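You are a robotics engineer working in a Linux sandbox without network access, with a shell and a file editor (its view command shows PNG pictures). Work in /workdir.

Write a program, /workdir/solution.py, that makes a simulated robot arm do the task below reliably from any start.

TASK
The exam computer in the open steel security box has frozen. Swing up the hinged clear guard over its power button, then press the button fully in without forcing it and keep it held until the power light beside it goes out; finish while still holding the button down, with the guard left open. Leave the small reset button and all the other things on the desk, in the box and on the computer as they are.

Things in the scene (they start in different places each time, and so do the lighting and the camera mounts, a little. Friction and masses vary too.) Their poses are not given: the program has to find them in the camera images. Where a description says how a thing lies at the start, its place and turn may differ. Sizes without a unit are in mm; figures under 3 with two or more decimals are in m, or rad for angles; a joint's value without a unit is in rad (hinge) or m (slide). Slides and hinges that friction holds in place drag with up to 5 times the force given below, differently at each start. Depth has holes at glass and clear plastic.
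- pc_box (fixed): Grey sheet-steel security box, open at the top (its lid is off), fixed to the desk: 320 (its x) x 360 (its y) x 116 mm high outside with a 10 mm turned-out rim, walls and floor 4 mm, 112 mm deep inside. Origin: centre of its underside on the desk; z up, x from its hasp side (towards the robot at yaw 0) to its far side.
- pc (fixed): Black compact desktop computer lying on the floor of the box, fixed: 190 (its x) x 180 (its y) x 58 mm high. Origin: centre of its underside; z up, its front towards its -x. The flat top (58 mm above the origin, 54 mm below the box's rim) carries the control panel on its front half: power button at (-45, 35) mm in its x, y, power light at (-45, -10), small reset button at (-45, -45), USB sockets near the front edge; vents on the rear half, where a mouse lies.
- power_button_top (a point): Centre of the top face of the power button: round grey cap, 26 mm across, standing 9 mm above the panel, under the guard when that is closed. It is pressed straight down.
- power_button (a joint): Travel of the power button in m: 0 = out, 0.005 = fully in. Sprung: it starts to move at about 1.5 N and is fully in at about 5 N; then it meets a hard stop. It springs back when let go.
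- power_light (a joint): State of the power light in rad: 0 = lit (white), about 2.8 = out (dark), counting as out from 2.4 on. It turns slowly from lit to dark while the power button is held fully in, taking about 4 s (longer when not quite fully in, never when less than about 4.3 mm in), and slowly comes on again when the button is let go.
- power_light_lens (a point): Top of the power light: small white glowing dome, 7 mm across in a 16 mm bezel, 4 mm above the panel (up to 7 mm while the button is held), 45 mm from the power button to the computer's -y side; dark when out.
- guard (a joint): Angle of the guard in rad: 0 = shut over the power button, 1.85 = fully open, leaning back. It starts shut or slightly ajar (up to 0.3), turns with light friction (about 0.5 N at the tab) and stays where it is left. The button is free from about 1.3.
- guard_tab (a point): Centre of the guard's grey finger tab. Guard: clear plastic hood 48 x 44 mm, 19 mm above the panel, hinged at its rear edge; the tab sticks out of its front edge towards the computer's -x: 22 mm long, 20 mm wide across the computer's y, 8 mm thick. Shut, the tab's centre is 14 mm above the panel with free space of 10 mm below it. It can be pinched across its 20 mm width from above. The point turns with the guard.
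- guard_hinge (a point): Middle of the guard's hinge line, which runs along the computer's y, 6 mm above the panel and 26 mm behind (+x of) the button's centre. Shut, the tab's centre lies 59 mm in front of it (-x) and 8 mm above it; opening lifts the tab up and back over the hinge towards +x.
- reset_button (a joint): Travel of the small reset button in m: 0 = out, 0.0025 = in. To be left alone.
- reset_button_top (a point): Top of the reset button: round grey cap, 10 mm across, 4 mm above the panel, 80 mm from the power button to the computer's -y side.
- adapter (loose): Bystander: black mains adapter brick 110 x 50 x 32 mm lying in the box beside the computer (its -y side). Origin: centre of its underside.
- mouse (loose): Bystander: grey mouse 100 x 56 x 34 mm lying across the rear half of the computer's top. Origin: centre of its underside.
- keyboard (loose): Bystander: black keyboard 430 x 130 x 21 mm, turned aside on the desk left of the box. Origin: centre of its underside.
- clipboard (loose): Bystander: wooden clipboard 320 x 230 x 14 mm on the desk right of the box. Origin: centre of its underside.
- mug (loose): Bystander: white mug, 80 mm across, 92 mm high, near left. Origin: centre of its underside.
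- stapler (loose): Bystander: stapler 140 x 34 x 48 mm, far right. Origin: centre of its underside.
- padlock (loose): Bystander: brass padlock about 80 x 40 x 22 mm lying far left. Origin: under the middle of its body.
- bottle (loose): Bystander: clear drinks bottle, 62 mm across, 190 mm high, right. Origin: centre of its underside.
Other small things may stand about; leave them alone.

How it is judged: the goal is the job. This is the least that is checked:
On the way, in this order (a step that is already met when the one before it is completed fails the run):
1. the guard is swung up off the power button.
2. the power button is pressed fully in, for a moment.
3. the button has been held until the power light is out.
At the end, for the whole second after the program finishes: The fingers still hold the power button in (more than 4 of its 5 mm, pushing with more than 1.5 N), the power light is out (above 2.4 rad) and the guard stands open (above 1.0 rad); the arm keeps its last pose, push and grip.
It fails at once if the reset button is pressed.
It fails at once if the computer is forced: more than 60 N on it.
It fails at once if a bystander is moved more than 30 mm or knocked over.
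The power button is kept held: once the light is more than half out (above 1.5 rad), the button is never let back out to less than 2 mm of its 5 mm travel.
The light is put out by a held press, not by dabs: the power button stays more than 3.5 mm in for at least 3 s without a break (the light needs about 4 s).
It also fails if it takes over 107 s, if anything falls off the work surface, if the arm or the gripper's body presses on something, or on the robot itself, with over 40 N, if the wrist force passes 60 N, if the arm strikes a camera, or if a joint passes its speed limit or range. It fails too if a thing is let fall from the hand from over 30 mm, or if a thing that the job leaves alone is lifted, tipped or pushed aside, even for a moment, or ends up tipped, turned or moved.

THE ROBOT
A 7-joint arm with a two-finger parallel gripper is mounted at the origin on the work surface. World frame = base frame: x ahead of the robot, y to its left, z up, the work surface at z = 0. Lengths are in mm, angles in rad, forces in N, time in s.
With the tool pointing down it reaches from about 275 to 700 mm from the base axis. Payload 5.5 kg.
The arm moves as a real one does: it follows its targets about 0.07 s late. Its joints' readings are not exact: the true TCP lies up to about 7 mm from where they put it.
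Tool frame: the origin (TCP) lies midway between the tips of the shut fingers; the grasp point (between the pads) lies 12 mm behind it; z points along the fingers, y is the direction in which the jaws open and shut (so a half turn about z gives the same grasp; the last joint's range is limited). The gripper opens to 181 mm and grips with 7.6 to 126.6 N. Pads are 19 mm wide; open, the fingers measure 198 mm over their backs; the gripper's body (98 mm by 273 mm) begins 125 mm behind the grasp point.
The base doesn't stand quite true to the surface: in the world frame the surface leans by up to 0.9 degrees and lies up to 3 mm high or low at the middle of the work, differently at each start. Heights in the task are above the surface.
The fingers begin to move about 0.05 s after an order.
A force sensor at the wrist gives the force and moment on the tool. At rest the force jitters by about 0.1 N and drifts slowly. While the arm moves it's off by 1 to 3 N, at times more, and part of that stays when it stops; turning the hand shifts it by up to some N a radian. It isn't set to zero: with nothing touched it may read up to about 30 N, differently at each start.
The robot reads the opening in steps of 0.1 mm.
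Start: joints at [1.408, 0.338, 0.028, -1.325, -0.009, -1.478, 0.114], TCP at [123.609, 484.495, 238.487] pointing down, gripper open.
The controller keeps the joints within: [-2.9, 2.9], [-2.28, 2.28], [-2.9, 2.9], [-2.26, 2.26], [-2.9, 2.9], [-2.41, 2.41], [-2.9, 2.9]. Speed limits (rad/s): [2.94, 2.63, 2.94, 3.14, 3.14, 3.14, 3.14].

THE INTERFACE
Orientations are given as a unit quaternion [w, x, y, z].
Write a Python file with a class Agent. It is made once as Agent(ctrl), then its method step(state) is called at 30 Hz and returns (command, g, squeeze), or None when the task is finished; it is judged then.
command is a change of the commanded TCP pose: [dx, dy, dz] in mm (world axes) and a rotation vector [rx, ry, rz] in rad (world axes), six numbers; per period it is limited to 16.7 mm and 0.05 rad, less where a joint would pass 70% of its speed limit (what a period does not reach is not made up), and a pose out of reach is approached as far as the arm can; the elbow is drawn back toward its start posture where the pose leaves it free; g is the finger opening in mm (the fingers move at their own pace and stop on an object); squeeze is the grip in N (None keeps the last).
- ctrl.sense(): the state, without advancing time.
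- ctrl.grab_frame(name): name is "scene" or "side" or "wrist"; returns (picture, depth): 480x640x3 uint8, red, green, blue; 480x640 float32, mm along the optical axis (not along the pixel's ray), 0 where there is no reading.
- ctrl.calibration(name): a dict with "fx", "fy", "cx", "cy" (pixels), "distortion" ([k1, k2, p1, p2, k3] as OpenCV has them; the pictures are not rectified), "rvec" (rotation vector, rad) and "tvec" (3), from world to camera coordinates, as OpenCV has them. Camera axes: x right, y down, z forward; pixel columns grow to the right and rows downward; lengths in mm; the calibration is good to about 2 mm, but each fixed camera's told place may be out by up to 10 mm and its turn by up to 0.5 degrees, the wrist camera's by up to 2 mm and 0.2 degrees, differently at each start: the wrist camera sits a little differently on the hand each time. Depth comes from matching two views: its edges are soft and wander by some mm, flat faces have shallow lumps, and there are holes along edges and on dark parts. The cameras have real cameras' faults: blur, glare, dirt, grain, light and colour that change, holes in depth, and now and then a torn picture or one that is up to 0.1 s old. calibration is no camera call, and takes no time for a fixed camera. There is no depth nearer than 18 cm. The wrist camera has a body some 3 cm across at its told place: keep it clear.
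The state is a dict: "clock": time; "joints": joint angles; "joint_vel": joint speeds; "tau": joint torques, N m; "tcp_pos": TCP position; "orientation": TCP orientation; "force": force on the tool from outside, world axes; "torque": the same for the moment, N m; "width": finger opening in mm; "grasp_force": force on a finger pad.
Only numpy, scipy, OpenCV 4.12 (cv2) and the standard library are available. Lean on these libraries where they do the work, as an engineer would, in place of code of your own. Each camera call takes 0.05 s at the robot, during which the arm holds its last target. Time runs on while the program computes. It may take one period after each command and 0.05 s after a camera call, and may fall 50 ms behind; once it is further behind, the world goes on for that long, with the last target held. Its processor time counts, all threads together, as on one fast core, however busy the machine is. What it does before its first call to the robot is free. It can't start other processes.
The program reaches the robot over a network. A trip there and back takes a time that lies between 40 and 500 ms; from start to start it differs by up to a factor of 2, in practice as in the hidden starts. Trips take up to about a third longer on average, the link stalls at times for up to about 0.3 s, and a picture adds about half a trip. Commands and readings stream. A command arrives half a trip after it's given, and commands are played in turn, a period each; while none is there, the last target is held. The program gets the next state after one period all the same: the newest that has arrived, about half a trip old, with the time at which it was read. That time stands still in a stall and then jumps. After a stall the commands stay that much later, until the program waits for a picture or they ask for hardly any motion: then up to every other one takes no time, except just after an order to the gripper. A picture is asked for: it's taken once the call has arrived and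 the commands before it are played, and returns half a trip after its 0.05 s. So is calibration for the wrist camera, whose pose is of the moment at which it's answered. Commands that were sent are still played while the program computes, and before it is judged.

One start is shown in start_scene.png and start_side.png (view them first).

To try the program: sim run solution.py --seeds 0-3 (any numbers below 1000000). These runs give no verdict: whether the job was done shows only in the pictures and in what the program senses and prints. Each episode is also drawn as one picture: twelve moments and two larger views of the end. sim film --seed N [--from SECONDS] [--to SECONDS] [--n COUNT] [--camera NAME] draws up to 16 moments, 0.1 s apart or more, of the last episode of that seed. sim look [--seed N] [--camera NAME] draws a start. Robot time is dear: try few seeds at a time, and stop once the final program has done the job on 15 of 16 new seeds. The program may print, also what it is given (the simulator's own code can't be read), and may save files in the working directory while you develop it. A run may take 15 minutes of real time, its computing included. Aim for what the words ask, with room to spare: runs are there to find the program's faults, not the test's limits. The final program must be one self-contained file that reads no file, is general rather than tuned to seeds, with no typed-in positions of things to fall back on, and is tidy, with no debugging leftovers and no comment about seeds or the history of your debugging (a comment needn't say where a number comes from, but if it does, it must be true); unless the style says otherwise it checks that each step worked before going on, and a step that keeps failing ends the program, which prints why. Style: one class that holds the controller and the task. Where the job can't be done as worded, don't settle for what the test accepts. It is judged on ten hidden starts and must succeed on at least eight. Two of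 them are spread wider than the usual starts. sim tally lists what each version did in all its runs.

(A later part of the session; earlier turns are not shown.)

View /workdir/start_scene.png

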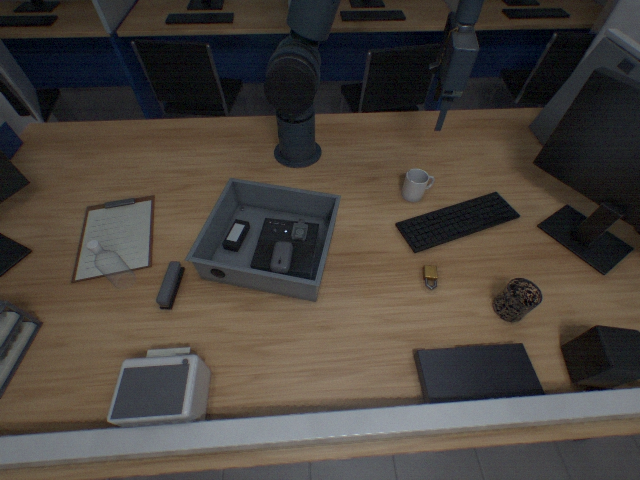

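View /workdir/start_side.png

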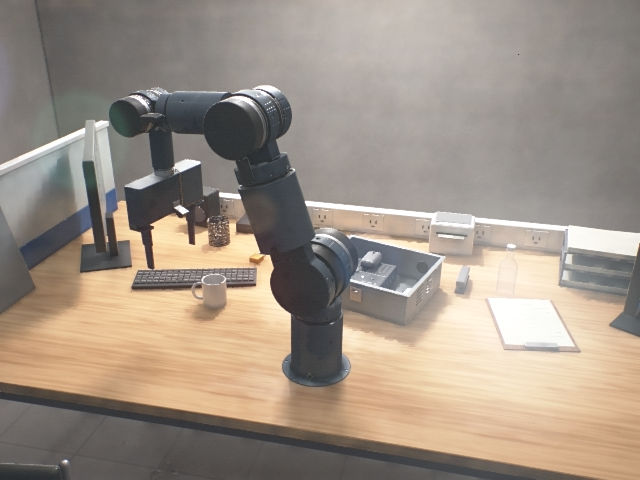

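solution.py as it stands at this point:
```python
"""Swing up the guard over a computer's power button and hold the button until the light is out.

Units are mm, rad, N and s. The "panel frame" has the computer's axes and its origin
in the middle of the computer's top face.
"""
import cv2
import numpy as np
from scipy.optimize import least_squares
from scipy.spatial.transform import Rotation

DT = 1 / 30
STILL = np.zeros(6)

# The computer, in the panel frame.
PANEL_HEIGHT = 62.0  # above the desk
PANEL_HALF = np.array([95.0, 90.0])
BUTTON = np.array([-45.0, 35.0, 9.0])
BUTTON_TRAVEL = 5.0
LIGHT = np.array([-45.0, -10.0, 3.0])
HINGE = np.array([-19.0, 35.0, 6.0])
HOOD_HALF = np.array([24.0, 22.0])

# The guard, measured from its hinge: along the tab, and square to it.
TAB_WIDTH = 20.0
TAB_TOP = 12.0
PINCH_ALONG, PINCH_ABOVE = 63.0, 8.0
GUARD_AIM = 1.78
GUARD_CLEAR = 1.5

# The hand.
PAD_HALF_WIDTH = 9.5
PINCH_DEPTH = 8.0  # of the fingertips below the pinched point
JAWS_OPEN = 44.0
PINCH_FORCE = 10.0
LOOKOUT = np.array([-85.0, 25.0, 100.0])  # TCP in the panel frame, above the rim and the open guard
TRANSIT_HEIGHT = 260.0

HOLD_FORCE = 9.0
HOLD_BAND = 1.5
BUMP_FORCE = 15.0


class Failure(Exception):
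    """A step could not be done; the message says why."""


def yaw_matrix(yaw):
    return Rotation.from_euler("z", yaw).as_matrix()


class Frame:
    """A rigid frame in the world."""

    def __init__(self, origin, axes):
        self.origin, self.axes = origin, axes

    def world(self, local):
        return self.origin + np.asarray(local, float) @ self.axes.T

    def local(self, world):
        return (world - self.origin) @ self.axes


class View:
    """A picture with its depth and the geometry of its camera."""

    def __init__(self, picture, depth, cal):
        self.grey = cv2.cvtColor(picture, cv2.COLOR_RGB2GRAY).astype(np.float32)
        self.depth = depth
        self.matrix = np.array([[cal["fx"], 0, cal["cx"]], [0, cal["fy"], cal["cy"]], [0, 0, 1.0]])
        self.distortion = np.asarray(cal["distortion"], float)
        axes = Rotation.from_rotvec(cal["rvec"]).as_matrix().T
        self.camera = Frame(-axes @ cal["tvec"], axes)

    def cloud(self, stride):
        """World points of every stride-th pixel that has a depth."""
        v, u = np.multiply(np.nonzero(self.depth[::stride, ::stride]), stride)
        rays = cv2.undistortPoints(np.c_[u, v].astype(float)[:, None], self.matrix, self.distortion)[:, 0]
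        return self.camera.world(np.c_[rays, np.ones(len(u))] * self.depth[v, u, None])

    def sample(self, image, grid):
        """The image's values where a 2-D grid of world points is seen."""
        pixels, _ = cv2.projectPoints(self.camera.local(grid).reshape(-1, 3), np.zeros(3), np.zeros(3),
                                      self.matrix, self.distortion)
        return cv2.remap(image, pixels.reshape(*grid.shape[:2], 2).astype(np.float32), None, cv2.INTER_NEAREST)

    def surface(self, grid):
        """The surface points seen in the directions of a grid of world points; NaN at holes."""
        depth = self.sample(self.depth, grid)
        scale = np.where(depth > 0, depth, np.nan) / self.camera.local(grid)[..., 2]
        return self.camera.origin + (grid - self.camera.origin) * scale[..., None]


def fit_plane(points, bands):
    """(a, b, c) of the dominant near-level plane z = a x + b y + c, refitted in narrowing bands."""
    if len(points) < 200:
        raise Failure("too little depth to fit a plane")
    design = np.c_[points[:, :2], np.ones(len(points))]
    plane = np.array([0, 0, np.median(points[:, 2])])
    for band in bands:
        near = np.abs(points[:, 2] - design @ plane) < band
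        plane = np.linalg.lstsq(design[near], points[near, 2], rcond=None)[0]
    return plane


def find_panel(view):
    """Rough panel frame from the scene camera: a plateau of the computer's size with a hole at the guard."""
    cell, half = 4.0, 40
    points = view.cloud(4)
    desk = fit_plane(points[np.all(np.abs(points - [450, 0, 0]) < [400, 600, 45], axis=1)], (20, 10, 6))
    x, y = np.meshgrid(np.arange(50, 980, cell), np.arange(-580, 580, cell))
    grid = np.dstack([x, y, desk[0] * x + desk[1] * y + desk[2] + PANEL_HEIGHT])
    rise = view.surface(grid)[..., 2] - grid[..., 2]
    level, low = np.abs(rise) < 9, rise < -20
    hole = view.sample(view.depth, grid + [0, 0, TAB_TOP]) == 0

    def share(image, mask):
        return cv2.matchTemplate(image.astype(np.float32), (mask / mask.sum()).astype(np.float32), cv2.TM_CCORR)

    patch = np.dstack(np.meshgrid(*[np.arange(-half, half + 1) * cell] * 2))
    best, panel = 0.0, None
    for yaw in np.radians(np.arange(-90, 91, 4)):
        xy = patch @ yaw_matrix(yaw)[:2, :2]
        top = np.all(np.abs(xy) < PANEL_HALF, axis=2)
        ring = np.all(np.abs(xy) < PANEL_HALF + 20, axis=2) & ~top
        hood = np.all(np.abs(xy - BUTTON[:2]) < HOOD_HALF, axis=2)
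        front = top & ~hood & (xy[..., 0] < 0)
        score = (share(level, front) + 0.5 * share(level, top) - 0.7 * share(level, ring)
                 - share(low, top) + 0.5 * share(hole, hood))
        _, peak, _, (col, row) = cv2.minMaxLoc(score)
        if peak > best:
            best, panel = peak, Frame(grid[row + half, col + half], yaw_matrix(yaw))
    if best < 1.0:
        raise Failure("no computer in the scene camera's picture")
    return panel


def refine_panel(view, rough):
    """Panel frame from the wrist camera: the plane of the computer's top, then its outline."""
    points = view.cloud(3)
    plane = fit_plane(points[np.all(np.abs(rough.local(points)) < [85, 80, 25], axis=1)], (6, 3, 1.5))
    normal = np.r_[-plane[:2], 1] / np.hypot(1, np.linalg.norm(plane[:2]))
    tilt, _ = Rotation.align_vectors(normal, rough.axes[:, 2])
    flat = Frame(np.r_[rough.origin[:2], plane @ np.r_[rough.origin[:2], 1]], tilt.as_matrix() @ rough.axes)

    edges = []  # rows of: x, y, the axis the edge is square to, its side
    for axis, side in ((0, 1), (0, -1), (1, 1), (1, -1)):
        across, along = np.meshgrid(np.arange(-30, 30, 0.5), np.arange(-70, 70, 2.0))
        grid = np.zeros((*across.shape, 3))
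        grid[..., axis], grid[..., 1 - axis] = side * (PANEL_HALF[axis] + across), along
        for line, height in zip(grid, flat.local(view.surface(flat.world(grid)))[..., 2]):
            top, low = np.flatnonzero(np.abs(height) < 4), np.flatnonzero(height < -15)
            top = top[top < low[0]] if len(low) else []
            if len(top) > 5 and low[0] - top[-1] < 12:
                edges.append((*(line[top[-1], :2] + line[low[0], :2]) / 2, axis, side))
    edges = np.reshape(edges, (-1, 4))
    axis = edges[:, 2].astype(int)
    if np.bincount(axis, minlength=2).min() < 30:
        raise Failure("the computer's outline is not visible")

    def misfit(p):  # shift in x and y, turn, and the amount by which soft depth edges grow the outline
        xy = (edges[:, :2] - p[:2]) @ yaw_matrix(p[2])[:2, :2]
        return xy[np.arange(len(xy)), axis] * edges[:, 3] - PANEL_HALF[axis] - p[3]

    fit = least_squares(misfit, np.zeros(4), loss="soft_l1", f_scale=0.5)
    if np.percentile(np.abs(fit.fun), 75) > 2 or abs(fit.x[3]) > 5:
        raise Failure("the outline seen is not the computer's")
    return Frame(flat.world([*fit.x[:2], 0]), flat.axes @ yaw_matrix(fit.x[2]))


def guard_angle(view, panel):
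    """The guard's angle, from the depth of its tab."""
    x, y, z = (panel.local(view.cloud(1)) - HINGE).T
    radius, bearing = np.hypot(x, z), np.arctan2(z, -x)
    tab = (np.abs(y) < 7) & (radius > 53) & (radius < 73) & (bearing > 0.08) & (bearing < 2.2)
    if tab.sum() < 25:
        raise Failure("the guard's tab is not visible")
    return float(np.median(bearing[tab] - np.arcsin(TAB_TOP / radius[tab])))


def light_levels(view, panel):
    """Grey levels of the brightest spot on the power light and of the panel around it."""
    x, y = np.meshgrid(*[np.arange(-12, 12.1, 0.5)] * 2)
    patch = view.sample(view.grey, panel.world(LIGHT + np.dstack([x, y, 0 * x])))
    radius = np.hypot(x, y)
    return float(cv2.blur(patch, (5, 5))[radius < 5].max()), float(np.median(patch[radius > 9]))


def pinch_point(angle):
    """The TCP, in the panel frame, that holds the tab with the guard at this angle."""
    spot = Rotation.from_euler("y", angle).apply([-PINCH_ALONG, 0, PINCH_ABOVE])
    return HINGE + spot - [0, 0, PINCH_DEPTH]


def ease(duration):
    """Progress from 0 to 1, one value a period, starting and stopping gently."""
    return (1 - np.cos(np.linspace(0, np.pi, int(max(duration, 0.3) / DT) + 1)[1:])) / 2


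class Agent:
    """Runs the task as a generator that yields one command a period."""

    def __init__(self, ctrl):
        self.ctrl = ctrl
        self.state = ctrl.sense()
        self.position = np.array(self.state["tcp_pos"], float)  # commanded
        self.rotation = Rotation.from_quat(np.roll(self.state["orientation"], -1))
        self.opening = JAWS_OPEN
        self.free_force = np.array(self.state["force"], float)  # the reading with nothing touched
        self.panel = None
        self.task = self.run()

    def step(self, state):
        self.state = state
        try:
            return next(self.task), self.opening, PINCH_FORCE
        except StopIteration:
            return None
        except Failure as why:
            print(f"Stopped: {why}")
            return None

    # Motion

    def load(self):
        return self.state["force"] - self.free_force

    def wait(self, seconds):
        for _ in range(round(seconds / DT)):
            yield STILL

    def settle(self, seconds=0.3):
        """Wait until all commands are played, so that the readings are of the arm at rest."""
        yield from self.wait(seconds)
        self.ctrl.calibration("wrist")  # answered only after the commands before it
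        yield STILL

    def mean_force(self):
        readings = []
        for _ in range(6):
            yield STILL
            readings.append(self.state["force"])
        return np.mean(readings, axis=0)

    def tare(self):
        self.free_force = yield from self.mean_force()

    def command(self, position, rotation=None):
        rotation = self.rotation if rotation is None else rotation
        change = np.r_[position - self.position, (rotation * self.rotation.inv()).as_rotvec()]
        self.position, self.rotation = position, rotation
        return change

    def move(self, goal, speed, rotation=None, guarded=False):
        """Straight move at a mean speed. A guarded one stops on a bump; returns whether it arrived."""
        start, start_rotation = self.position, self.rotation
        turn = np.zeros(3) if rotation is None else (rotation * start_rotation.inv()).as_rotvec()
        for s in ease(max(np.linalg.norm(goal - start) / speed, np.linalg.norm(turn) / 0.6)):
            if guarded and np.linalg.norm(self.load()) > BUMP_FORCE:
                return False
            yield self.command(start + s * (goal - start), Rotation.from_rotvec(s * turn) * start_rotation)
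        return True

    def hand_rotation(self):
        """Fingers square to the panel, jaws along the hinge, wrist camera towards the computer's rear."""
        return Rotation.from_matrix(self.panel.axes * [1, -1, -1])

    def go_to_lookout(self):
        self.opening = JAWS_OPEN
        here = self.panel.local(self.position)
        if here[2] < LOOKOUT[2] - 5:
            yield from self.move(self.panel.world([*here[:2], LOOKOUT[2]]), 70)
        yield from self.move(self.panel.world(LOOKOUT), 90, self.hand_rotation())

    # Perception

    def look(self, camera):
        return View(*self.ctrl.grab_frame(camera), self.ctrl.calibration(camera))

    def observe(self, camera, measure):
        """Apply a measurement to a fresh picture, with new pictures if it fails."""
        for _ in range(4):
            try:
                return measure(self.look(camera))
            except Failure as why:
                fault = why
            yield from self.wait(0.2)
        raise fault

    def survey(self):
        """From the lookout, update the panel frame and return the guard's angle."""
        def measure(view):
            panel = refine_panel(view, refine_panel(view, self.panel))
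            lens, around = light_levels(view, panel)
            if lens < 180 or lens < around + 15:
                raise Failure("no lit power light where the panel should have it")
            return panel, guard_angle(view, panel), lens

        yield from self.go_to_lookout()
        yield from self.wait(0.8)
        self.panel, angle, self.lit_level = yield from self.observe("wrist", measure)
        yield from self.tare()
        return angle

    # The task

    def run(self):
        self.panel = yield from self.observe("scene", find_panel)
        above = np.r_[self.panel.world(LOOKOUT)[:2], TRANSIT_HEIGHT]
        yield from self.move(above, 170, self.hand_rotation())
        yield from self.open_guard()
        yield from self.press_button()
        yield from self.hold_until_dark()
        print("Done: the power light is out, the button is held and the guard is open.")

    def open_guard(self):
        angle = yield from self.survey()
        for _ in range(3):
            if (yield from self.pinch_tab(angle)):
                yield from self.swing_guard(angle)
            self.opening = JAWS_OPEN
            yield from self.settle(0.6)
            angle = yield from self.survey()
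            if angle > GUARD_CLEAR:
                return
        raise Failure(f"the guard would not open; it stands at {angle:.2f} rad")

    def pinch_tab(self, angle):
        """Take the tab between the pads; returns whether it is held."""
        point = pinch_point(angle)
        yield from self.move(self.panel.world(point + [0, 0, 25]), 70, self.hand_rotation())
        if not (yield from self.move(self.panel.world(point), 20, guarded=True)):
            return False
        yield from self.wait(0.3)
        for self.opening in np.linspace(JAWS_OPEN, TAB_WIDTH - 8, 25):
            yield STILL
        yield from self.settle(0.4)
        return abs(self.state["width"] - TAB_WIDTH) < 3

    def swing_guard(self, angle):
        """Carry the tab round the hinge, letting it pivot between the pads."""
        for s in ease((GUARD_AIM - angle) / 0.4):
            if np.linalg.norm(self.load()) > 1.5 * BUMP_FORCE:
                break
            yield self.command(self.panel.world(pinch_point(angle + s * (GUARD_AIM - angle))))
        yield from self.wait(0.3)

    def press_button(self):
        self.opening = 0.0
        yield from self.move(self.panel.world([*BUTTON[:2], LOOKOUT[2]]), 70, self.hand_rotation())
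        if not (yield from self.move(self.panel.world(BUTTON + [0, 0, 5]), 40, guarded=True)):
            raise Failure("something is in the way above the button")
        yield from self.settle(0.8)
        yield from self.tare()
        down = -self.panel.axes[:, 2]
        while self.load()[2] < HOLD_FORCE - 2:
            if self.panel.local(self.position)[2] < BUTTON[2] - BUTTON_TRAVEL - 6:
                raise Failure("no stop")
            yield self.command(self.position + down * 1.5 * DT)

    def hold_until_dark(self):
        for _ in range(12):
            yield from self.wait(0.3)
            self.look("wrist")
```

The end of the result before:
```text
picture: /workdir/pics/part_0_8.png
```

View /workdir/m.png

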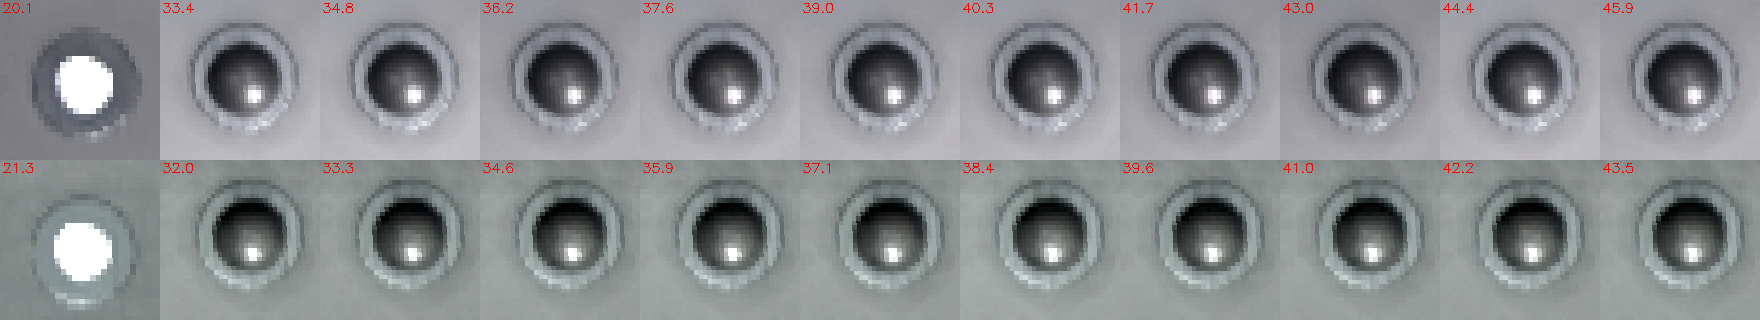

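```bash
cd /workdir; sim film --seed 8 --from 30.5 --to 36.5 --n 16 --camera wrist
```

View /workdir/pics/part_0_8.png

View /workdir/pics/part_1_8.png

```text
picture: /workdir/pics/part_1_8.png
```

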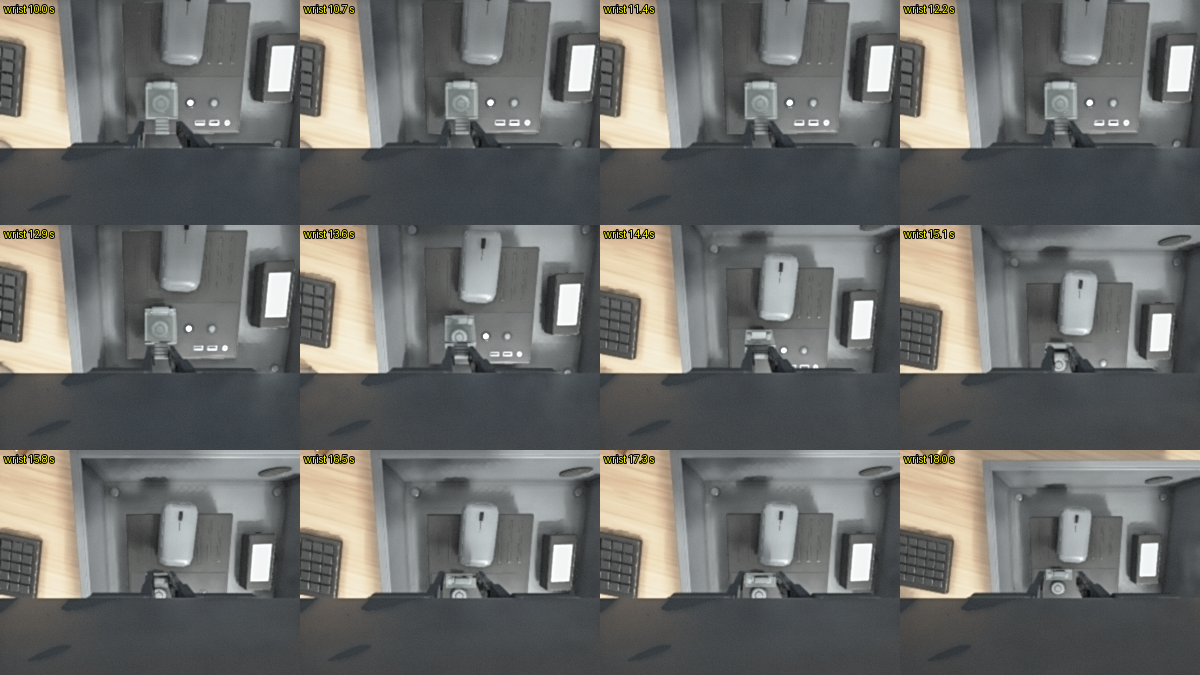

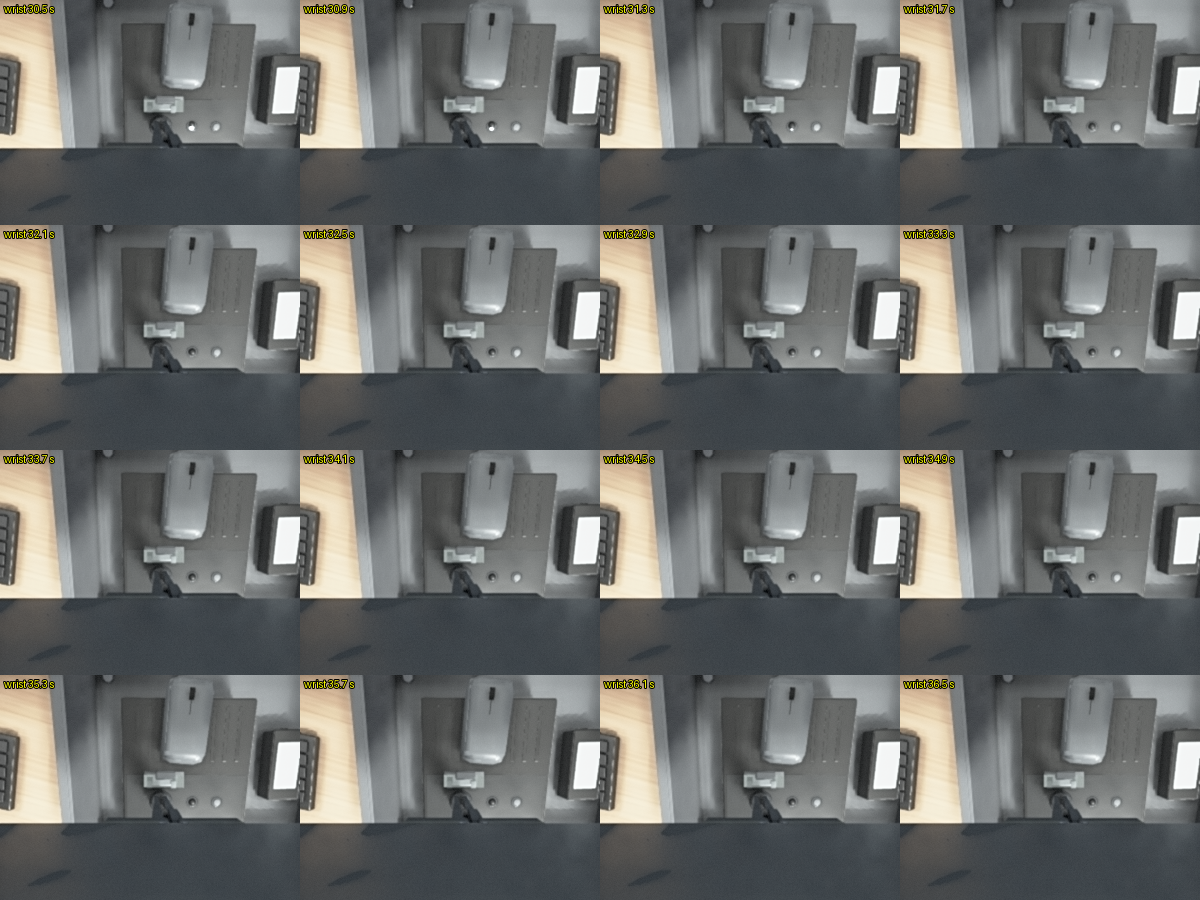

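```bash
cd /workdir; cat > solution.py <<'E'
"""Swing up the guard over a computer's power button and hold the button until the light is out.

Units are mm, rad, N and s. A frame is a pair (origin, axes) in the world. The panel frame
has the computer's axes and its origin in the middle of the computer's top face.
A step that cannot be done raises RuntimeError with the reason.
"""
from types import SimpleNamespace

import cv2
import numpy as np
from scipy.optimize import least_squares
from scipy.spatial.transform import Rotation

DT = 1 / 30
STILL = np.zeros(6)

# The computer, in the panel frame.
PANEL_HEIGHT = 62.0  # above the desk
PANEL_HALF = np.array([95.0, 90.0])
HOOD_HALF = np.array([24.0, 22.0])
HINGE = np.array([-19.0, 35.0, 6.0])
LIGHT = np.array([-45.0, -10.0, 3.0])
BUTTON = np.array([-45.0, 35.0, 9.0])

# The guard. Places on it are measured from the hinge: along the tab, and square to it.
TAB_WIDTH = 20.0
TAB_TOP = 12.0
PINCH_ALONG, PINCH_ABOVE = 63.0, 8.0
GUARD_AIM = 1.8  # just short of its stop
GUARD_CLEAR = 1.5  # leaves room for the fingers over the button

# The button.
BUTTON_TRAVEL = 5.0
SHORT_TRAVEL = 3.5  # a stop met sooner than this is not the button's own
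SPRING_PRELOAD, SPRING_RATE = 1.5, 0.7
TOUCH_FORCE = 1.2
STOP_FORCE = 6.5  # more than the spring alone can give
HOLD_FORCE, HOLD_BAND = 10.0, 2.0
HOLD_TIME, HOLD_TIMEOUT = 7.0, 20.0

# The hand.
TRANSIT_HEIGHT = 260.0
LOOKOUT = np.array([-85.0, 25.0, 100.0])  # TCP in the panel frame, above the rim and the open guard
JAWS_OPEN = 44.0
PINCH_DEPTH = 7.5  # of the fingertips below the pinched point
SQUEEZE = 10.0
BUMP_FORCE = 20.0
HEIGHT_DOUBT = 8.0  # allowance for error in the button's height as seen
SIDE_GIVE, DOWN_GIVE = 0.1, 0.03  # mm of correction for each N of force error
ATTEMPTS = 3


def to_world(frame, points):
    origin, axes = frame
    return origin + np.asarray(points, float) @ axes.T


def to_local(frame, points):
    origin, axes = frame
    return (points - origin) @ axes


def yaw_matrix(yaw):
    return Rotation.from_euler("z", yaw).as_matrix()


def ease(duration):
    """Progress from 0 to 1, one value a period, starting and stopping gently."""
    return (1 - np.cos(np.linspace(0, np.pi, int(max(duration, 0.3) / DT) + 1)[1:])) / 2


def pinch_point(angle):
    """The TCP, in the panel frame, that holds the tab with the guard at this angle."""
    spot = Rotation.from_euler("y", angle).apply([-PINCH_ALONG, 0, PINCH_ABOVE])
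    return HINGE + spot - [0, 0, PINCH_DEPTH]


def make_view(picture, depth, cal):
    """A picture with its depth and the geometry of its camera."""
    axes = Rotation.from_rotvec(cal["rvec"]).as_matrix().T
    return SimpleNamespace(
        grey=cv2.cvtColor(picture, cv2.COLOR_RGB2GRAY),
        depth=depth,
        matrix=np.array([[cal["fx"], 0, cal["cx"]], [0, cal["fy"], cal["cy"]], [0, 0, 1.0]]),
        distortion=np.asarray(cal["distortion"], float),
        camera=(-axes @ cal["tvec"], axes))


def cloud(view, stride):
    """World points of every stride-th pixel that has a depth."""
    v, u = np.multiply(np.nonzero(view.depth[::stride, ::stride]), stride)
    if not len(u):
        raise RuntimeError("the picture has no depth")
    rays = cv2.undistortPoints(np.c_[u, v].astype(float)[:, None], view.matrix, view.distortion)[:, 0]
    return to_world(view.camera, np.c_[rays, np.ones(len(u))] * view.depth[v, u, None])


def sample(view, image, grid):
    """The image's values where a 2-D grid of world points is seen."""
    pixels, _ = cv2.projectPoints(to_local(view.camera, grid).reshape(-1, 3), np.zeros(3), np.zeros(3),
                                  view.matrix, view.distortion)
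    return cv2.remap(image, pixels.reshape(*grid.shape[:2], 2).astype(np.float32), None, cv2.INTER_NEAREST)


def surface(view, grid):
    """The surface points seen in the directions of a 2-D grid of world points; NaN at holes."""
    depth = sample(view, view.depth, grid)
    scale = np.where(depth > 0, depth, np.nan) / to_local(view.camera, grid)[..., 2]
    eye = view.camera[0]
    return eye + (grid - eye) * scale[..., None]


def fit_plane(points, bands):
    """(a, b, c) of the dominant near-level plane z = a x + b y + c, refitted in narrowing bands."""
    if len(points) < 200:
        raise RuntimeError("too little depth to fit a plane")
    design = np.c_[points[:, :2], np.ones(len(points))]
    plane = np.array([0, 0, np.median(points[:, 2])])
    for band in bands:
        near = np.abs(points[:, 2] - design @ plane) < band
        plane = np.linalg.lstsq(design[near], points[near, 2], rcond=None)[0]
    return plane


def find_panel(view):
    """Rough panel frame from the scene camera: a plateau of the computer's size with a hole at the guard."""
    cell, half = 4.0, 40
    x, y = np.meshgrid(np.arange(50, 980, cell), np.arange(-580, 580, cell))  # all within reach, and a margin
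    points = cloud(view, 4)
    on_desk = (points[:, 0] > 50) & (points[:, 0] < 850) & np.all(np.abs(points[:, 1:]) < [600, 45], axis=1)
    desk = fit_plane(points[on_desk], (20, 10, 6))
    grid = np.dstack([x, y, desk[0] * x + desk[1] * y + desk[2] + PANEL_HEIGHT])
    rise = surface(view, grid)[..., 2] - grid[..., 2]
    level, low = np.abs(rise) < 9, rise < -20
    hole = sample(view, view.depth, grid + [0, 0, TAB_TOP]) == 0

    def share(image, mask):
        return cv2.matchTemplate(image.astype(np.float32), (mask / mask.sum()).astype(np.float32), cv2.TM_CCORR)

    patch = np.dstack(np.meshgrid(*[np.arange(-half, half + 1) * cell] * 2))
    best, panel = 0.0, None
    for yaw in np.radians(np.arange(-100, 101, 4)):
        xy = patch @ yaw_matrix(yaw)[:2, :2]
        top = np.all(np.abs(xy) < PANEL_HALF, axis=2)
        ring = np.all(np.abs(xy) < PANEL_HALF + 20, axis=2) & ~top
        hood = np.all(np.abs(xy - BUTTON[:2]) < HOOD_HALF, axis=2)
        front = top & ~hood & (xy[..., 0] < 0)
        score = (share(level, front) + 0.5 * share(level, top) - 0.7 * share(level, ring)
                 - share(low, top) + 0.5 * share(hole, hood))
        _, peak, _, (col, row) = cv2.minMaxLoc(score)
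        if peak > best:
            best, panel = peak, (grid[row + half, col + half], yaw_matrix(yaw))
    if best < 1.0:
        raise RuntimeError("no computer in the scene camera's picture")
    return panel


def outline_points(view, panel):
    """Places where the computer's top drops away, as rows of (x, y, axis the edge is square to, side)."""
    edges = []
    across, along = np.meshgrid(np.arange(-30, 30, 0.5), np.arange(-70, 70, 2.0))
    for axis, side in ((0, 1), (0, -1), (1, 1), (1, -1)):
        grid = np.zeros((*across.shape, 3))
        grid[..., axis], grid[..., 1 - axis] = side * (PANEL_HALF[axis] + across), along
        heights = to_local(panel, surface(view, to_world(panel, grid)))[..., 2]
        for line, height in zip(grid, heights):
            top, low = np.flatnonzero(np.abs(height) < 4), np.flatnonzero(height < -15)
            top = top[top < low[0]] if len(low) else []
            if len(top) > 5 and low[0] - top[-1] < 12:
                edges.append((*(line[top[-1], :2] + line[low[0], :2]) / 2, axis, side))
    return np.reshape(edges, (-1, 4))


def refine_panel(view, rough):
    """Panel frame from the wrist camera: the plane of the computer's top, then its outline."""
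    origin, axes = rough
    points = cloud(view, 3)
    plane = fit_plane(points[np.all(np.abs(to_local(rough, points)) < [85, 80, 25], axis=1)], (6, 3, 1.5))
    tilt, _ = Rotation.align_vectors(np.r_[-plane[:2], 1], axes[:, 2])
    flat = np.r_[origin[:2], plane @ np.r_[origin[:2], 1]], tilt.as_matrix() @ axes

    edges = outline_points(view, flat)
    axis = edges[:, 2].astype(int)
    if np.bincount(axis, minlength=2).min() < 30:
        raise RuntimeError("the computer's outline is not visible")

    def misfit(p):  # shift in x and y, turn, and how far soft depth edges move the outline outwards
        xy = (edges[:, :2] - p[:2]) @ yaw_matrix(p[2])[:2, :2]
        return xy[np.arange(len(xy)), axis] * edges[:, 3] - PANEL_HALF[axis] - p[3]

    fit = least_squares(misfit, np.zeros(4), loss="soft_l1", f_scale=0.5)
    if np.percentile(np.abs(fit.fun), 75) > 2 or abs(fit.x[3]) > 5:
        raise RuntimeError("the outline seen is not the computer's")
    return to_world(flat, [*fit.x[:2], 0]), flat[1] @ yaw_matrix(fit.x[2])


def guard_angle(view, panel):
    """The guard's angle, from the depth of its tab."""
    x, y, z = (to_local(panel, cloud(view, 1)) - HINGE).T
    radius, bearing = np.hypot(x, z), np.arctan2(z, -x)
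    tab = (np.abs(y) < 7) & (radius > 53) & (radius < 73) & (bearing > 0.08) & (bearing < 2.2)
    if tab.sum() < 25:
        raise RuntimeError("the guard's tab is not visible")
    return float(np.median(bearing[tab] - np.arcsin(TAB_TOP / radius[tab])))


def light_level(view, panel):
    """Grey level of the power light; a low percentile, so that a glint on the dark dome does not count."""
    x, y = np.meshgrid(*[np.arange(-3, 3.1, 0.5)] * 2)
    patch = sample(view, view.grey, to_world(panel, LIGHT + np.dstack([x, y, 0 * x])))
    return float(np.percentile(patch[np.hypot(x, y) <= 3], 35))


class Agent:
    """Runs the task as a generator that yields one command a period."""

    def __init__(self, ctrl):
        self.ctrl = ctrl
        self.state = ctrl.sense()
        self.position = np.array(self.state["tcp_pos"], float)  # the commanded pose
        self.rotation = Rotation.from_quat(np.roll(self.state["orientation"], -1))
        self.opening = JAWS_OPEN
        self.free_force = np.array(self.state["force"], float)  # the reading with nothing touched
        self.panel = None
        self.lit_level = None
        self.task = self.run()

    def step(self, state):
        self.state = state
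        try:
            return next(self.task), self.opening, SQUEEZE
        except StopIteration:
            return None
        except RuntimeError as why:
            print(f"Stopped: {why}.")
            return None

    # The task

    def run(self):
        self.panel = yield from self.observe("scene", find_panel)
        above = np.r_[to_world(self.panel, LOOKOUT)[:2], TRANSIT_HEIGHT]
        yield from self.move(to_local(self.panel, above), 170)
        yield from self.open_guard()
        touch_height = yield from self.press_button()
        yield from self.hold_until_out()
        travel = touch_height - self.height()
        if travel < SHORT_TRAVEL:
            raise RuntimeError(f"the button seems to be only {travel:.1f} mm in")
        print(f"Done: guard open, light out, button held {travel:.1f} mm in with {self.load()[2]:.1f} N.")

    def open_guard(self):
        angle = yield from self.survey()
        for _ in range(ATTEMPTS):
            if (yield from self.pinch_tab(angle)):
                yield from self.swing_guard(angle)
            self.opening = JAWS_OPEN
            yield from self.settle(0.6)
            angle = yield from self.survey()
            if angle > GUARD_CLEAR:
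                return
        raise RuntimeError(f"the guard would not open; it stands at {angle:.2f} rad")

    def pinch_tab(self, angle):
        """Take the tab between the pads; returns whether it is held."""
        point = pinch_point(angle)
        yield from self.move(point + [0, 0, 25], 60)
        if not (yield from self.move(point, 20, guarded=True)):
            return False
        yield from self.wait(0.3)
        for opening in np.linspace(JAWS_OPEN, TAB_WIDTH - 8, 25):
            self.opening = opening
            yield STILL
        yield from self.settle(0.4)
        if abs(self.state["width"] - TAB_WIDTH) > 3:
            return False
        for _ in range(3):  # centre the hand on the tab, so as not to strain the hinge sideways
            side = (yield from self.mean_load())[1]
            if abs(side) < 3:
                break
            yield from self.move(self.target() + [0, SIDE_GIVE * side, 0], 5)
            yield from self.settle()
        return True

    def swing_guard(self, angle):
        """Carry the tab round the hinge, letting it pivot between the pads."""
        offset = self.target() - pinch_point(angle)
        for s in ease((GUARD_AIM - angle) / 0.4):
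            if np.linalg.norm(self.load()) > BUMP_FORCE:
                break
            yield self.command(pinch_point(angle + s * (GUARD_AIM - angle)) + offset)
        yield from self.wait(0.3)

    def press_button(self):
        """Press the button to its stop with the shut fingers; returns the height at which they met it."""
        for _ in range(ATTEMPTS):
            self.opening = 0.0
            yield from self.move([*BUTTON[:2], LOOKOUT[2]], 60)
            if (yield from self.move(BUTTON + [0, 0, HEIGHT_DOUBT], 40, guarded=True)):
                touch_height = yield from self.push_to_stop()
                # Never let go of a button that went in or whose light has begun to go out.
                if touch_height is not None and (touch_height - self.height() > SHORT_TRAVEL or self.light_is_dark()):
                    return touch_height
            if (yield from self.survey()) < GUARD_CLEAR:
                yield from self.open_guard()
        raise RuntimeError("the power button would not go in")

    def push_to_stop(self):
        """Feel for the button, push through most of its travel, then creep onto the stiff stop."""
        yield from self.settle(0.6)
        yield from self.tare()
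        if not (yield from self.creep(2.0, TOUCH_FORCE, BUTTON[2] - HEIGHT_DOUBT)):
            return None
        sunk = np.clip((self.load()[2] - SPRING_PRELOAD) / SPRING_RATE, 0, 1)
        touch_height = self.height() + sunk
        bottom = touch_height - BUTTON_TRAVEL
        yield from self.creep(3.0, STOP_FORCE, bottom + 0.3)
        if not (yield from self.creep(0.5, STOP_FORCE, bottom - HEIGHT_DOUBT)):
            return None
        yield from self.settle(0.1)
        return touch_height

    def hold_until_out(self):
        """Keep a steady push on the stop.

        The light looks dark from above well before it is fully out, so the hold is timed as well.
        """
        start = held_since = self.state["clock"]
        while self.state["clock"] - start < HOLD_TIMEOUT:
            push = (yield from self.mean_load())[2]
            if push < STOP_FORCE - 1:
                held_since = self.state["clock"]
            if abs(push - HOLD_FORCE) > HOLD_BAND:
                yield from self.move(self.target() + [0, 0, DOWN_GIVE * (push - HOLD_FORCE)], 1)
                yield from self.settle()
            elif self.state["clock"] - held_since > HOLD_TIME and self.light_is_dark():
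                return
        raise RuntimeError("the push did not steady" if self.light_is_dark() else "the power light stays on")

    # Seeing

    def look(self, camera):
        return make_view(*self.ctrl.grab_frame(camera), self.ctrl.calibration(camera))

    def observe(self, camera, measure):
        """Apply a measurement to a fresh picture, with new pictures if it fails."""
        for _ in range(ATTEMPTS):
            try:
                return measure(self.look(camera))
            except RuntimeError:
                yield from self.wait(0.2)
        return measure(self.look(camera))

    def survey(self):
        """From the lookout, update the panel frame and return the guard's angle, once two pictures agree."""
        def measure(view):
            panel = refine_panel(view, refine_panel(view, self.panel))
            return panel, guard_angle(view, panel), light_level(view, panel)

        here = self.target()
        if here[2] < LOOKOUT[2] - 5:
            yield from self.move([*here[:2], LOOKOUT[2]], 60)
        self.opening = JAWS_OPEN
        yield from self.move(LOOKOUT, 90)
        yield from self.wait(0.7)
        tab = np.full(3, np.inf)
        for _ in range(ATTEMPTS + 1):
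            self.panel, angle, self.lit_level = yield from self.observe("wrist", measure)
            previous, tab = tab, to_world(self.panel, pinch_point(angle))
            if np.linalg.norm(tab - previous) < 2.5:
                yield from self.tare()
                return angle
        raise RuntimeError("the wrist camera's pictures disagree about the guard's place")

    def light_is_dark(self):
        return light_level(self.look("wrist"), self.panel) < 0.75 * self.lit_level

    # Feeling and moving, in the panel frame

    def target(self):
        return to_local(self.panel, self.position)

    def height(self):
        return to_local(self.panel, self.state["tcp_pos"])[2]

    def load(self):
        return (self.state["force"] - self.free_force) @ self.panel[1]

    def mean_load(self):
        readings = []
        for _ in range(6):
            yield STILL
            readings.append(self.load())
        return np.mean(readings, axis=0)

    def tare(self):
        self.free_force = self.free_force + self.panel[1] @ (yield from self.mean_load())

    def wait(self, seconds):
        for _ in range(round(seconds / DT)):
            yield STILL

    def settle(self, seconds=0.3):
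        """Wait until all commands are played, so that the readings are of the arm at rest."""
        yield from self.wait(seconds)
        self.ctrl.calibration("wrist")  # answered only after the commands before it
        yield STILL

    def command(self, point, turn=(0, 0, 0)):
        position = to_world(self.panel, point)
        shift, self.position = position - self.position, position
        self.rotation = Rotation.from_rotvec(turn) * self.rotation
        return np.r_[shift, turn]

    def move(self, goal, speed, guarded=False):
        """Straight move at a mean speed; a guarded one stops on a bump. Returns whether it arrived.

        The hand turns square to the panel on the way: jaws along the hinge, camera towards the rear.
        """
        start = self.target()
        way = goal - start
        turn = (Rotation.from_matrix(self.panel[1] * [1, -1, -1]) * self.rotation.inv()).as_rotvec()
        progress = ease(max(np.linalg.norm(way) / speed, np.linalg.norm(turn) / 0.6))
        for s, ds in zip(progress, np.diff(progress, prepend=0)):
            if guarded and np.linalg.norm(self.load()) > BUMP_FORCE:
                return False
            yield self.command(start + s * way, ds * turn)
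        return True

    def creep(self, speed, force, floor):
        """Go straight down until the push reaches a force; returns False if the floor height comes first."""
        while self.load()[2] < force:
            if self.target()[2] <= floor:
                return False
            yield self.command(self.target() - [0, 0, speed * DT])
        return True
E
cat > mk.sh <<'E'
cat solution.py > dbg.py; cat >> dbg.py <<'F'

import pickle
_A=Agent
class Agent(_A):
    def __init__(s,c):
        s.L=[];s.V=[];s.pk={};super().__init__(c)
    def look(s,cam):
        im,dep=s.ctrl.grab_frame(cam);cal=s.ctrl.calibration(cam)
        s.V.append((cam,im,dep,cal,s.ctrl.sense(),s.panel))
        v=make_view(im,dep,cal);s.lv=v
        return v
    def survey(s):
        a=yield from super().survey()
        print('survey t=%.1f ang=%.2f lit=%d pics=%d'%(s.state['clock'],a,s.lit_level,len(s.V)),s.panel[0].round(1),np.degrees(np.arctan2(s.panel[1][1,0],s.panel[1][0,0])).round(1))
        return a
    def push_to_stop(s):
        h=yield from super().push_to_stop()
        print('touch',h,'t',s.state['clock']);return h
    def step(s,st):
        r=super().step(st)
        g=s.task;n=''
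        while g is not None and g.gi_frame is not None:
            n+=g.__name__+'/';g=g.gi_yieldfrom
        s.L.append((st,s.position,s.free_force,n,s.panel))
        for k in ('pinch','swing','push','hold'):
            if k in n: s.pk[k]=max(s.pk.get(k,0),round(float(np.linalg.norm(s.load())),1))
        if r is None:
            print(s.pk,'dark',s.panel and light_level(s.lv,s.panel))
            pickle.dump((s.L,s.V),open('d/r_%d_%d.pkl'%tuple(s.panel[0][:2] if s.panel else (0,0)),'wb'))
        return r
F
E
rm d/r_*; sh mk.sh; sim run dbg.py --seeds 1,2,5,6
```

```text
seed 1: ran (48.19 s, 0.83 s of it while the program computed)
  peaks (forces smoothed over 0.04 s; joint_speed as a share of its limit): {'wrist_N': 11.67, 'joint_speed': 0.19}
  printed:
    survey t=8.3 ang=0.00 lit=255 pics=3 [621.2 158.5  57.9] 20.0
    survey t=26.8 ang=1.69 lit=255 pics=5 [621.2 158.7  58. ] 19.8
    touch 8.741781817626205 t 38.775
    Done: guard open, light out, button held 5.1 mm in with 8.8 N.
    {'pinch': 8.6, 'swing': 12.4, 'push': 11.0, 'hold': 11.0} dark 72.19999999999999
seed 2: ran (47.09 s, 0.75 s of it while the program computed)
  peaks (forces smoothed over 0.04 s; joint_speed as a share of its limit): {'wrist_N': 13.99, 'joint_speed': 0.21}
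  printed:
    survey t=9.4 ang=0.26 lit=255 pics=3 [584.  -96.6  58.4] -48.6
    survey t=24.0 ang=1.67 lit=255 pics=5 [584.1 -97.2  58.8] -48.6
    touch 7.590087071675198 t 37.2083
    Done: guard open, light out, button held 5.1 mm in with 10.4 N.
    {'pinch': 3.5, 'swing': 14.2, 'push': 8.3, 'hold': 10.9} dark 98.0
seed 5: ran (46.53 s, 0.83 s of it while the program computed)
  peaks (forces smoothed over 0.04 s; joint_speed as a share of its limit): {'wrist_N': 12.42, 'joint_speed': 0.18}
  printed:
    survey t=8.7 ang=0.14 lit=255 pics=3 [532.9  47.   57.8] -28.3
    survey t=23.9 ang=1.67 lit=255 pics=5 [533.9  46.9  58.6] -28.7
    touch 8.995804380746899 t 36.5667
    Done: guard open, light out, button held 5.1 mm in with 10.6 N.
    {'pinch': 2.2, 'swing': 12.9, 'push': 7.7, 'hold': 10.8} dark 66.0
seed 6: ran (46.87 s, 0.78 s of it while the program computed)
  peaks (forces smoothed over 0.04 s; joint_speed as a share of its limit): {'wrist_N': 13.7, 'joint_speed': 0.18}
  printed:
    survey t=8.2 ang=0.06 lit=255 pics=3 [487.6 133.1  65.7] 42.8
    survey t=23.2 ang=1.68 lit=255 pics=5 [487.7 132.8  65.8] 42.8
    touch 5.815264806639467 t 37.125
    Done: guard open, light out, button held 5.1 mm in with 8.6 N.
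    {'pinch': 5.9, 'swing': 14.6, 'push': 9.2, 'hold': 9.2} dark 35.39999999999999
seed 1 drawn, picture: /workdir/pics/film_18_1.png
seed 2 drawn, picture: /workdir/pics/film_18_2.png
seed 5 drawn, picture: /workdir/pics/film_18_5.png
seed 6 drawn, picture: /workdir/pics/film_18_6.png
4 run
```

```bash
cd /workdir; cat dbg.py > inj.py; cat >> inj.py <<'E'
_B=Agent
class Agent(_B):
    n=0;m=0
    def swing_guard(s,a):
        global GUARD_AIM
        GUARD_AIM=0.9 if s.n==0 else 1.8; s.n+=1
        yield from super().swing_guard(a)
    def push_to_stop(s):
        s.m+=1
        if s.m==1: yield from s.move(s.target()+[-30,0,0],30)
        return (yield from super().push_to_stop())
E
sim run inj.py --seeds 3
```

View /workdir/pics/film_18_2.png

```text
seed 3: ran (74.34 s, 1.08 s of it while the program computed)
  peaks (forces smoothed over 0.04 s; joint_speed as a share of its limit): {'wrist_N': 12.58, 'joint_speed': 0.21}
  printed:
    survey t=8.4 ang=0.07 lit=255 pics=3 [591.5 -52.4  59.4] -19.8
    survey t=22.3 ang=0.89 lit=255 pics=5 [590.9 -52.1  59. ] -19.8
    survey t=34.1 ang=1.69 lit=255 pics=7 [591.2 -52.1  59.6] -19.8
    touch None t 47.0
    survey t=51.5 ang=1.70 lit=255 pics=9 [590.9 -52.   59.6] -19.8
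    touch 6.862739818520633 t 64.85
    Done: guard open, light out, button held 5.1 mm in with 9.8 N.
    {'pinch': 8.1, 'swing': 12.7, 'push': 8.0, 'hold': 10.6} dark 33.199999999999996
seed 3 drawn, picture: /workdir/pics/film_19_3.png
1 run
```

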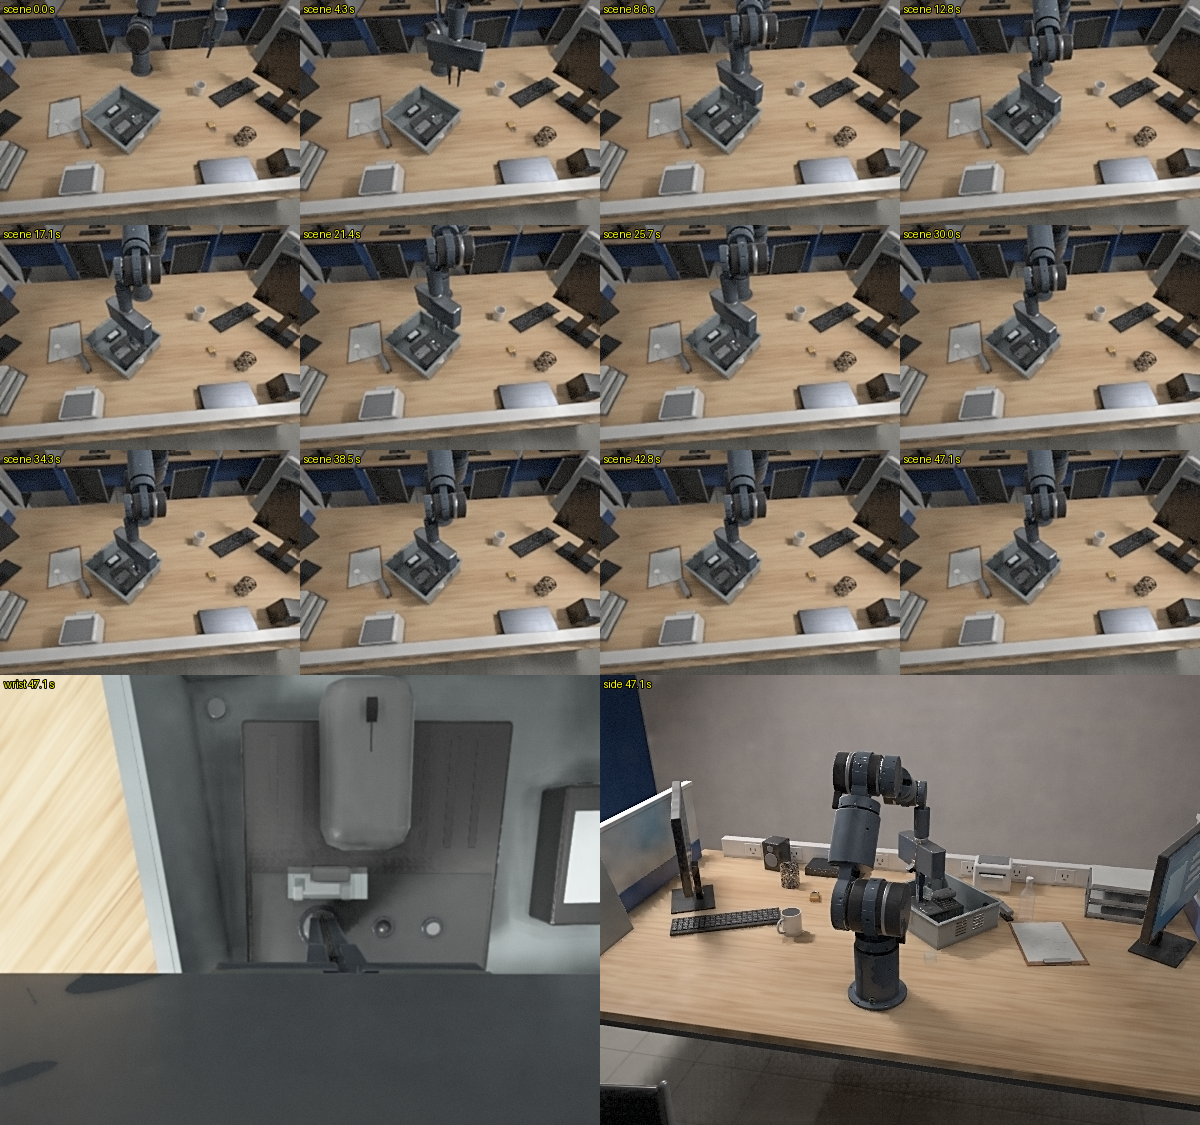

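```bash
cd /workdir; cat > a6.py <<'E'
import pickle,glob
from solution import *
for f in glob.glob('d/r_*'):
    L,V=pickle.load(open(f,'rb'));P=L[-1][4]
    S=[l for l in L if l[0]['clock']>L[-1][0]['clock']-18 and 'press' in l[3] or 'hold' in l[3]]
    t=np.array([l[0]['clock'] for l in S]);z=np.array([to_local(P,l[0]['tcp_pos'])[2] for l in S]);F=np.array([(l[0]['force']-L[-1][2])[2] for l in S])
    tr=np.clip(5-(z-z[-1]-0.05),0,5);a=0;A=[]
    for dt,x in zip(np.diff(t,prepend=t[0]),tr): a+=dt*(0.56*x-a)/2.05;A.append(a)
    i=[np.argmax(tr>k) for k in(1,3.5,4.3,4.8,4.95)]
    print(f,(t[i]-t[i[0]]).round(1),'model light',np.array(A)[i].round(2),'held',round(t[-1]-t[i[-1]],1),'min travel/F after',tr[i[-1]:].min().round(2),F[i[-1]+30:].min().round(1))
E
python3 a6.py
```

```text
d/r_584_-97.pkl [0.  0.8 1.1 2.1 2.4] model light [0.09 0.53 0.73 1.44 1.64] held 8.0 min travel/F after 4.95 10.2
d/r_533_46.pkl [0.  0.9 1.2 2.1 2.5] model light [0.06 0.51 0.78 1.41 1.65] held 7.9 min travel/F after 4.96 10.4
d/r_621_158.pkl [0.  0.8 1.1 2.  2. ] model light [0.08 0.53 0.75 1.38 1.4 ] held 7.5 min travel/F after 5.0 8.7
d/r_487_132.pkl [0.  0.9 1.2 2.  2.7] model light [0.06 0.53 0.76 1.33 1.73] held 7.7 min travel/F after 5.0 8.5
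d/r_590_-51.pkl [0.  0.8 1.1 2.1 2.3] model light [0.1  0.52 0.76 1.44 1.6 ] held 7.8 min travel/F after 4.96 9.6
```

```bash
cd /workdir; sim run solution.py --seeds 100-107
```

```text
seed 100: ran (60.15 s, 0.89 s of it while the program computed)
  peaks (forces smoothed over 0.04 s; joint_speed as a share of its limit): {'wrist_N': 16.25, 'joint_speed': 0.19}
  printed:
    Stopped: the push did not steady.
seed 101: ran (47.11 s, 0.78 s of it while the program computed)
  peaks (forces smoothed over 0.04 s; joint_speed as a share of its limit): {'wrist_N': 10.73, 'joint_speed': 0.23}
  printed:
    Done: guard open, light out, button held 5.1 mm in with 8.5 N.
seed 102: ran (62.71 s, 0.81 s of it while the program computed)
  peaks (forces smoothed over 0.04 s; joint_speed as a share of its limit): {'wrist_N': 16.3, 'joint_speed': 0.19}
  printed:
    Stopped: the push did not steady.
seed 103: ran (65.17 s, 0.95 s of it while the program computed)
  peaks (forces smoothed over 0.04 s; joint_speed as a share of its limit): {'wrist_N': 14.83, 'joint_speed': 0.18}
  printed:
    Stopped: the push did not steady.
seed 104: ran (46.07 s, 0.78 s of it while the program computed)
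  peaks (forces smoothed over 0.04 s; joint_speed as a share of its limit): {'wrist_N': 11.15, 'joint_speed': 0.2}
  printed:
    Done: guard open, light out, button held 5.0 mm in with 10.3 N.
seed 105: ran (63.09 s, 0.61 s of it while the program computed)
  peaks (forces smoothed over 0.04 s; joint_speed as a share of its limit): {'wrist_N': 14.44, 'joint_speed': 0.22}
  printed:
    Stopped: the push did not steady.
seed 106: ran (46.02 s, 0.72 s of it while the program computed)
  peaks (forces smoothed over 0.04 s; joint_speed as a share of its limit): {'wrist_N': 11.06, 'joint_speed': 0.25}
  printed:
    Done: guard open, light out, button held 5.0 mm in with 8.5 N.
seed 107: ran (57.33 s, 0.75 s of it while the program computed)
  peaks (forces smoothed over 0.04 s; joint_speed as a share of its limit): {'wrist_N': 17.7, 'joint_speed': 0.19}
  printed:
    Stopped: the push did not steady.
seed 100 drawn, picture: /workdir/pics/film_27_100.png
seed 101 drawn, picture: /workdir/pics/film_27_101.png
seed 102 drawn, picture: /workdir/pics/film_27_102.png
seed 103 drawn, picture: /workdir/pics/film_27_103.png
seed 104 drawn, picture: /workdir/pics/film_27_104.png
seed 105 drawn, picture: /workdir/pics/film_27_105.png
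seed 106 drawn, picture: /workdir/pics/film_27_106.png
seed 107 drawn, picture: /workdir/pics/film_27_107.png
8 run
```

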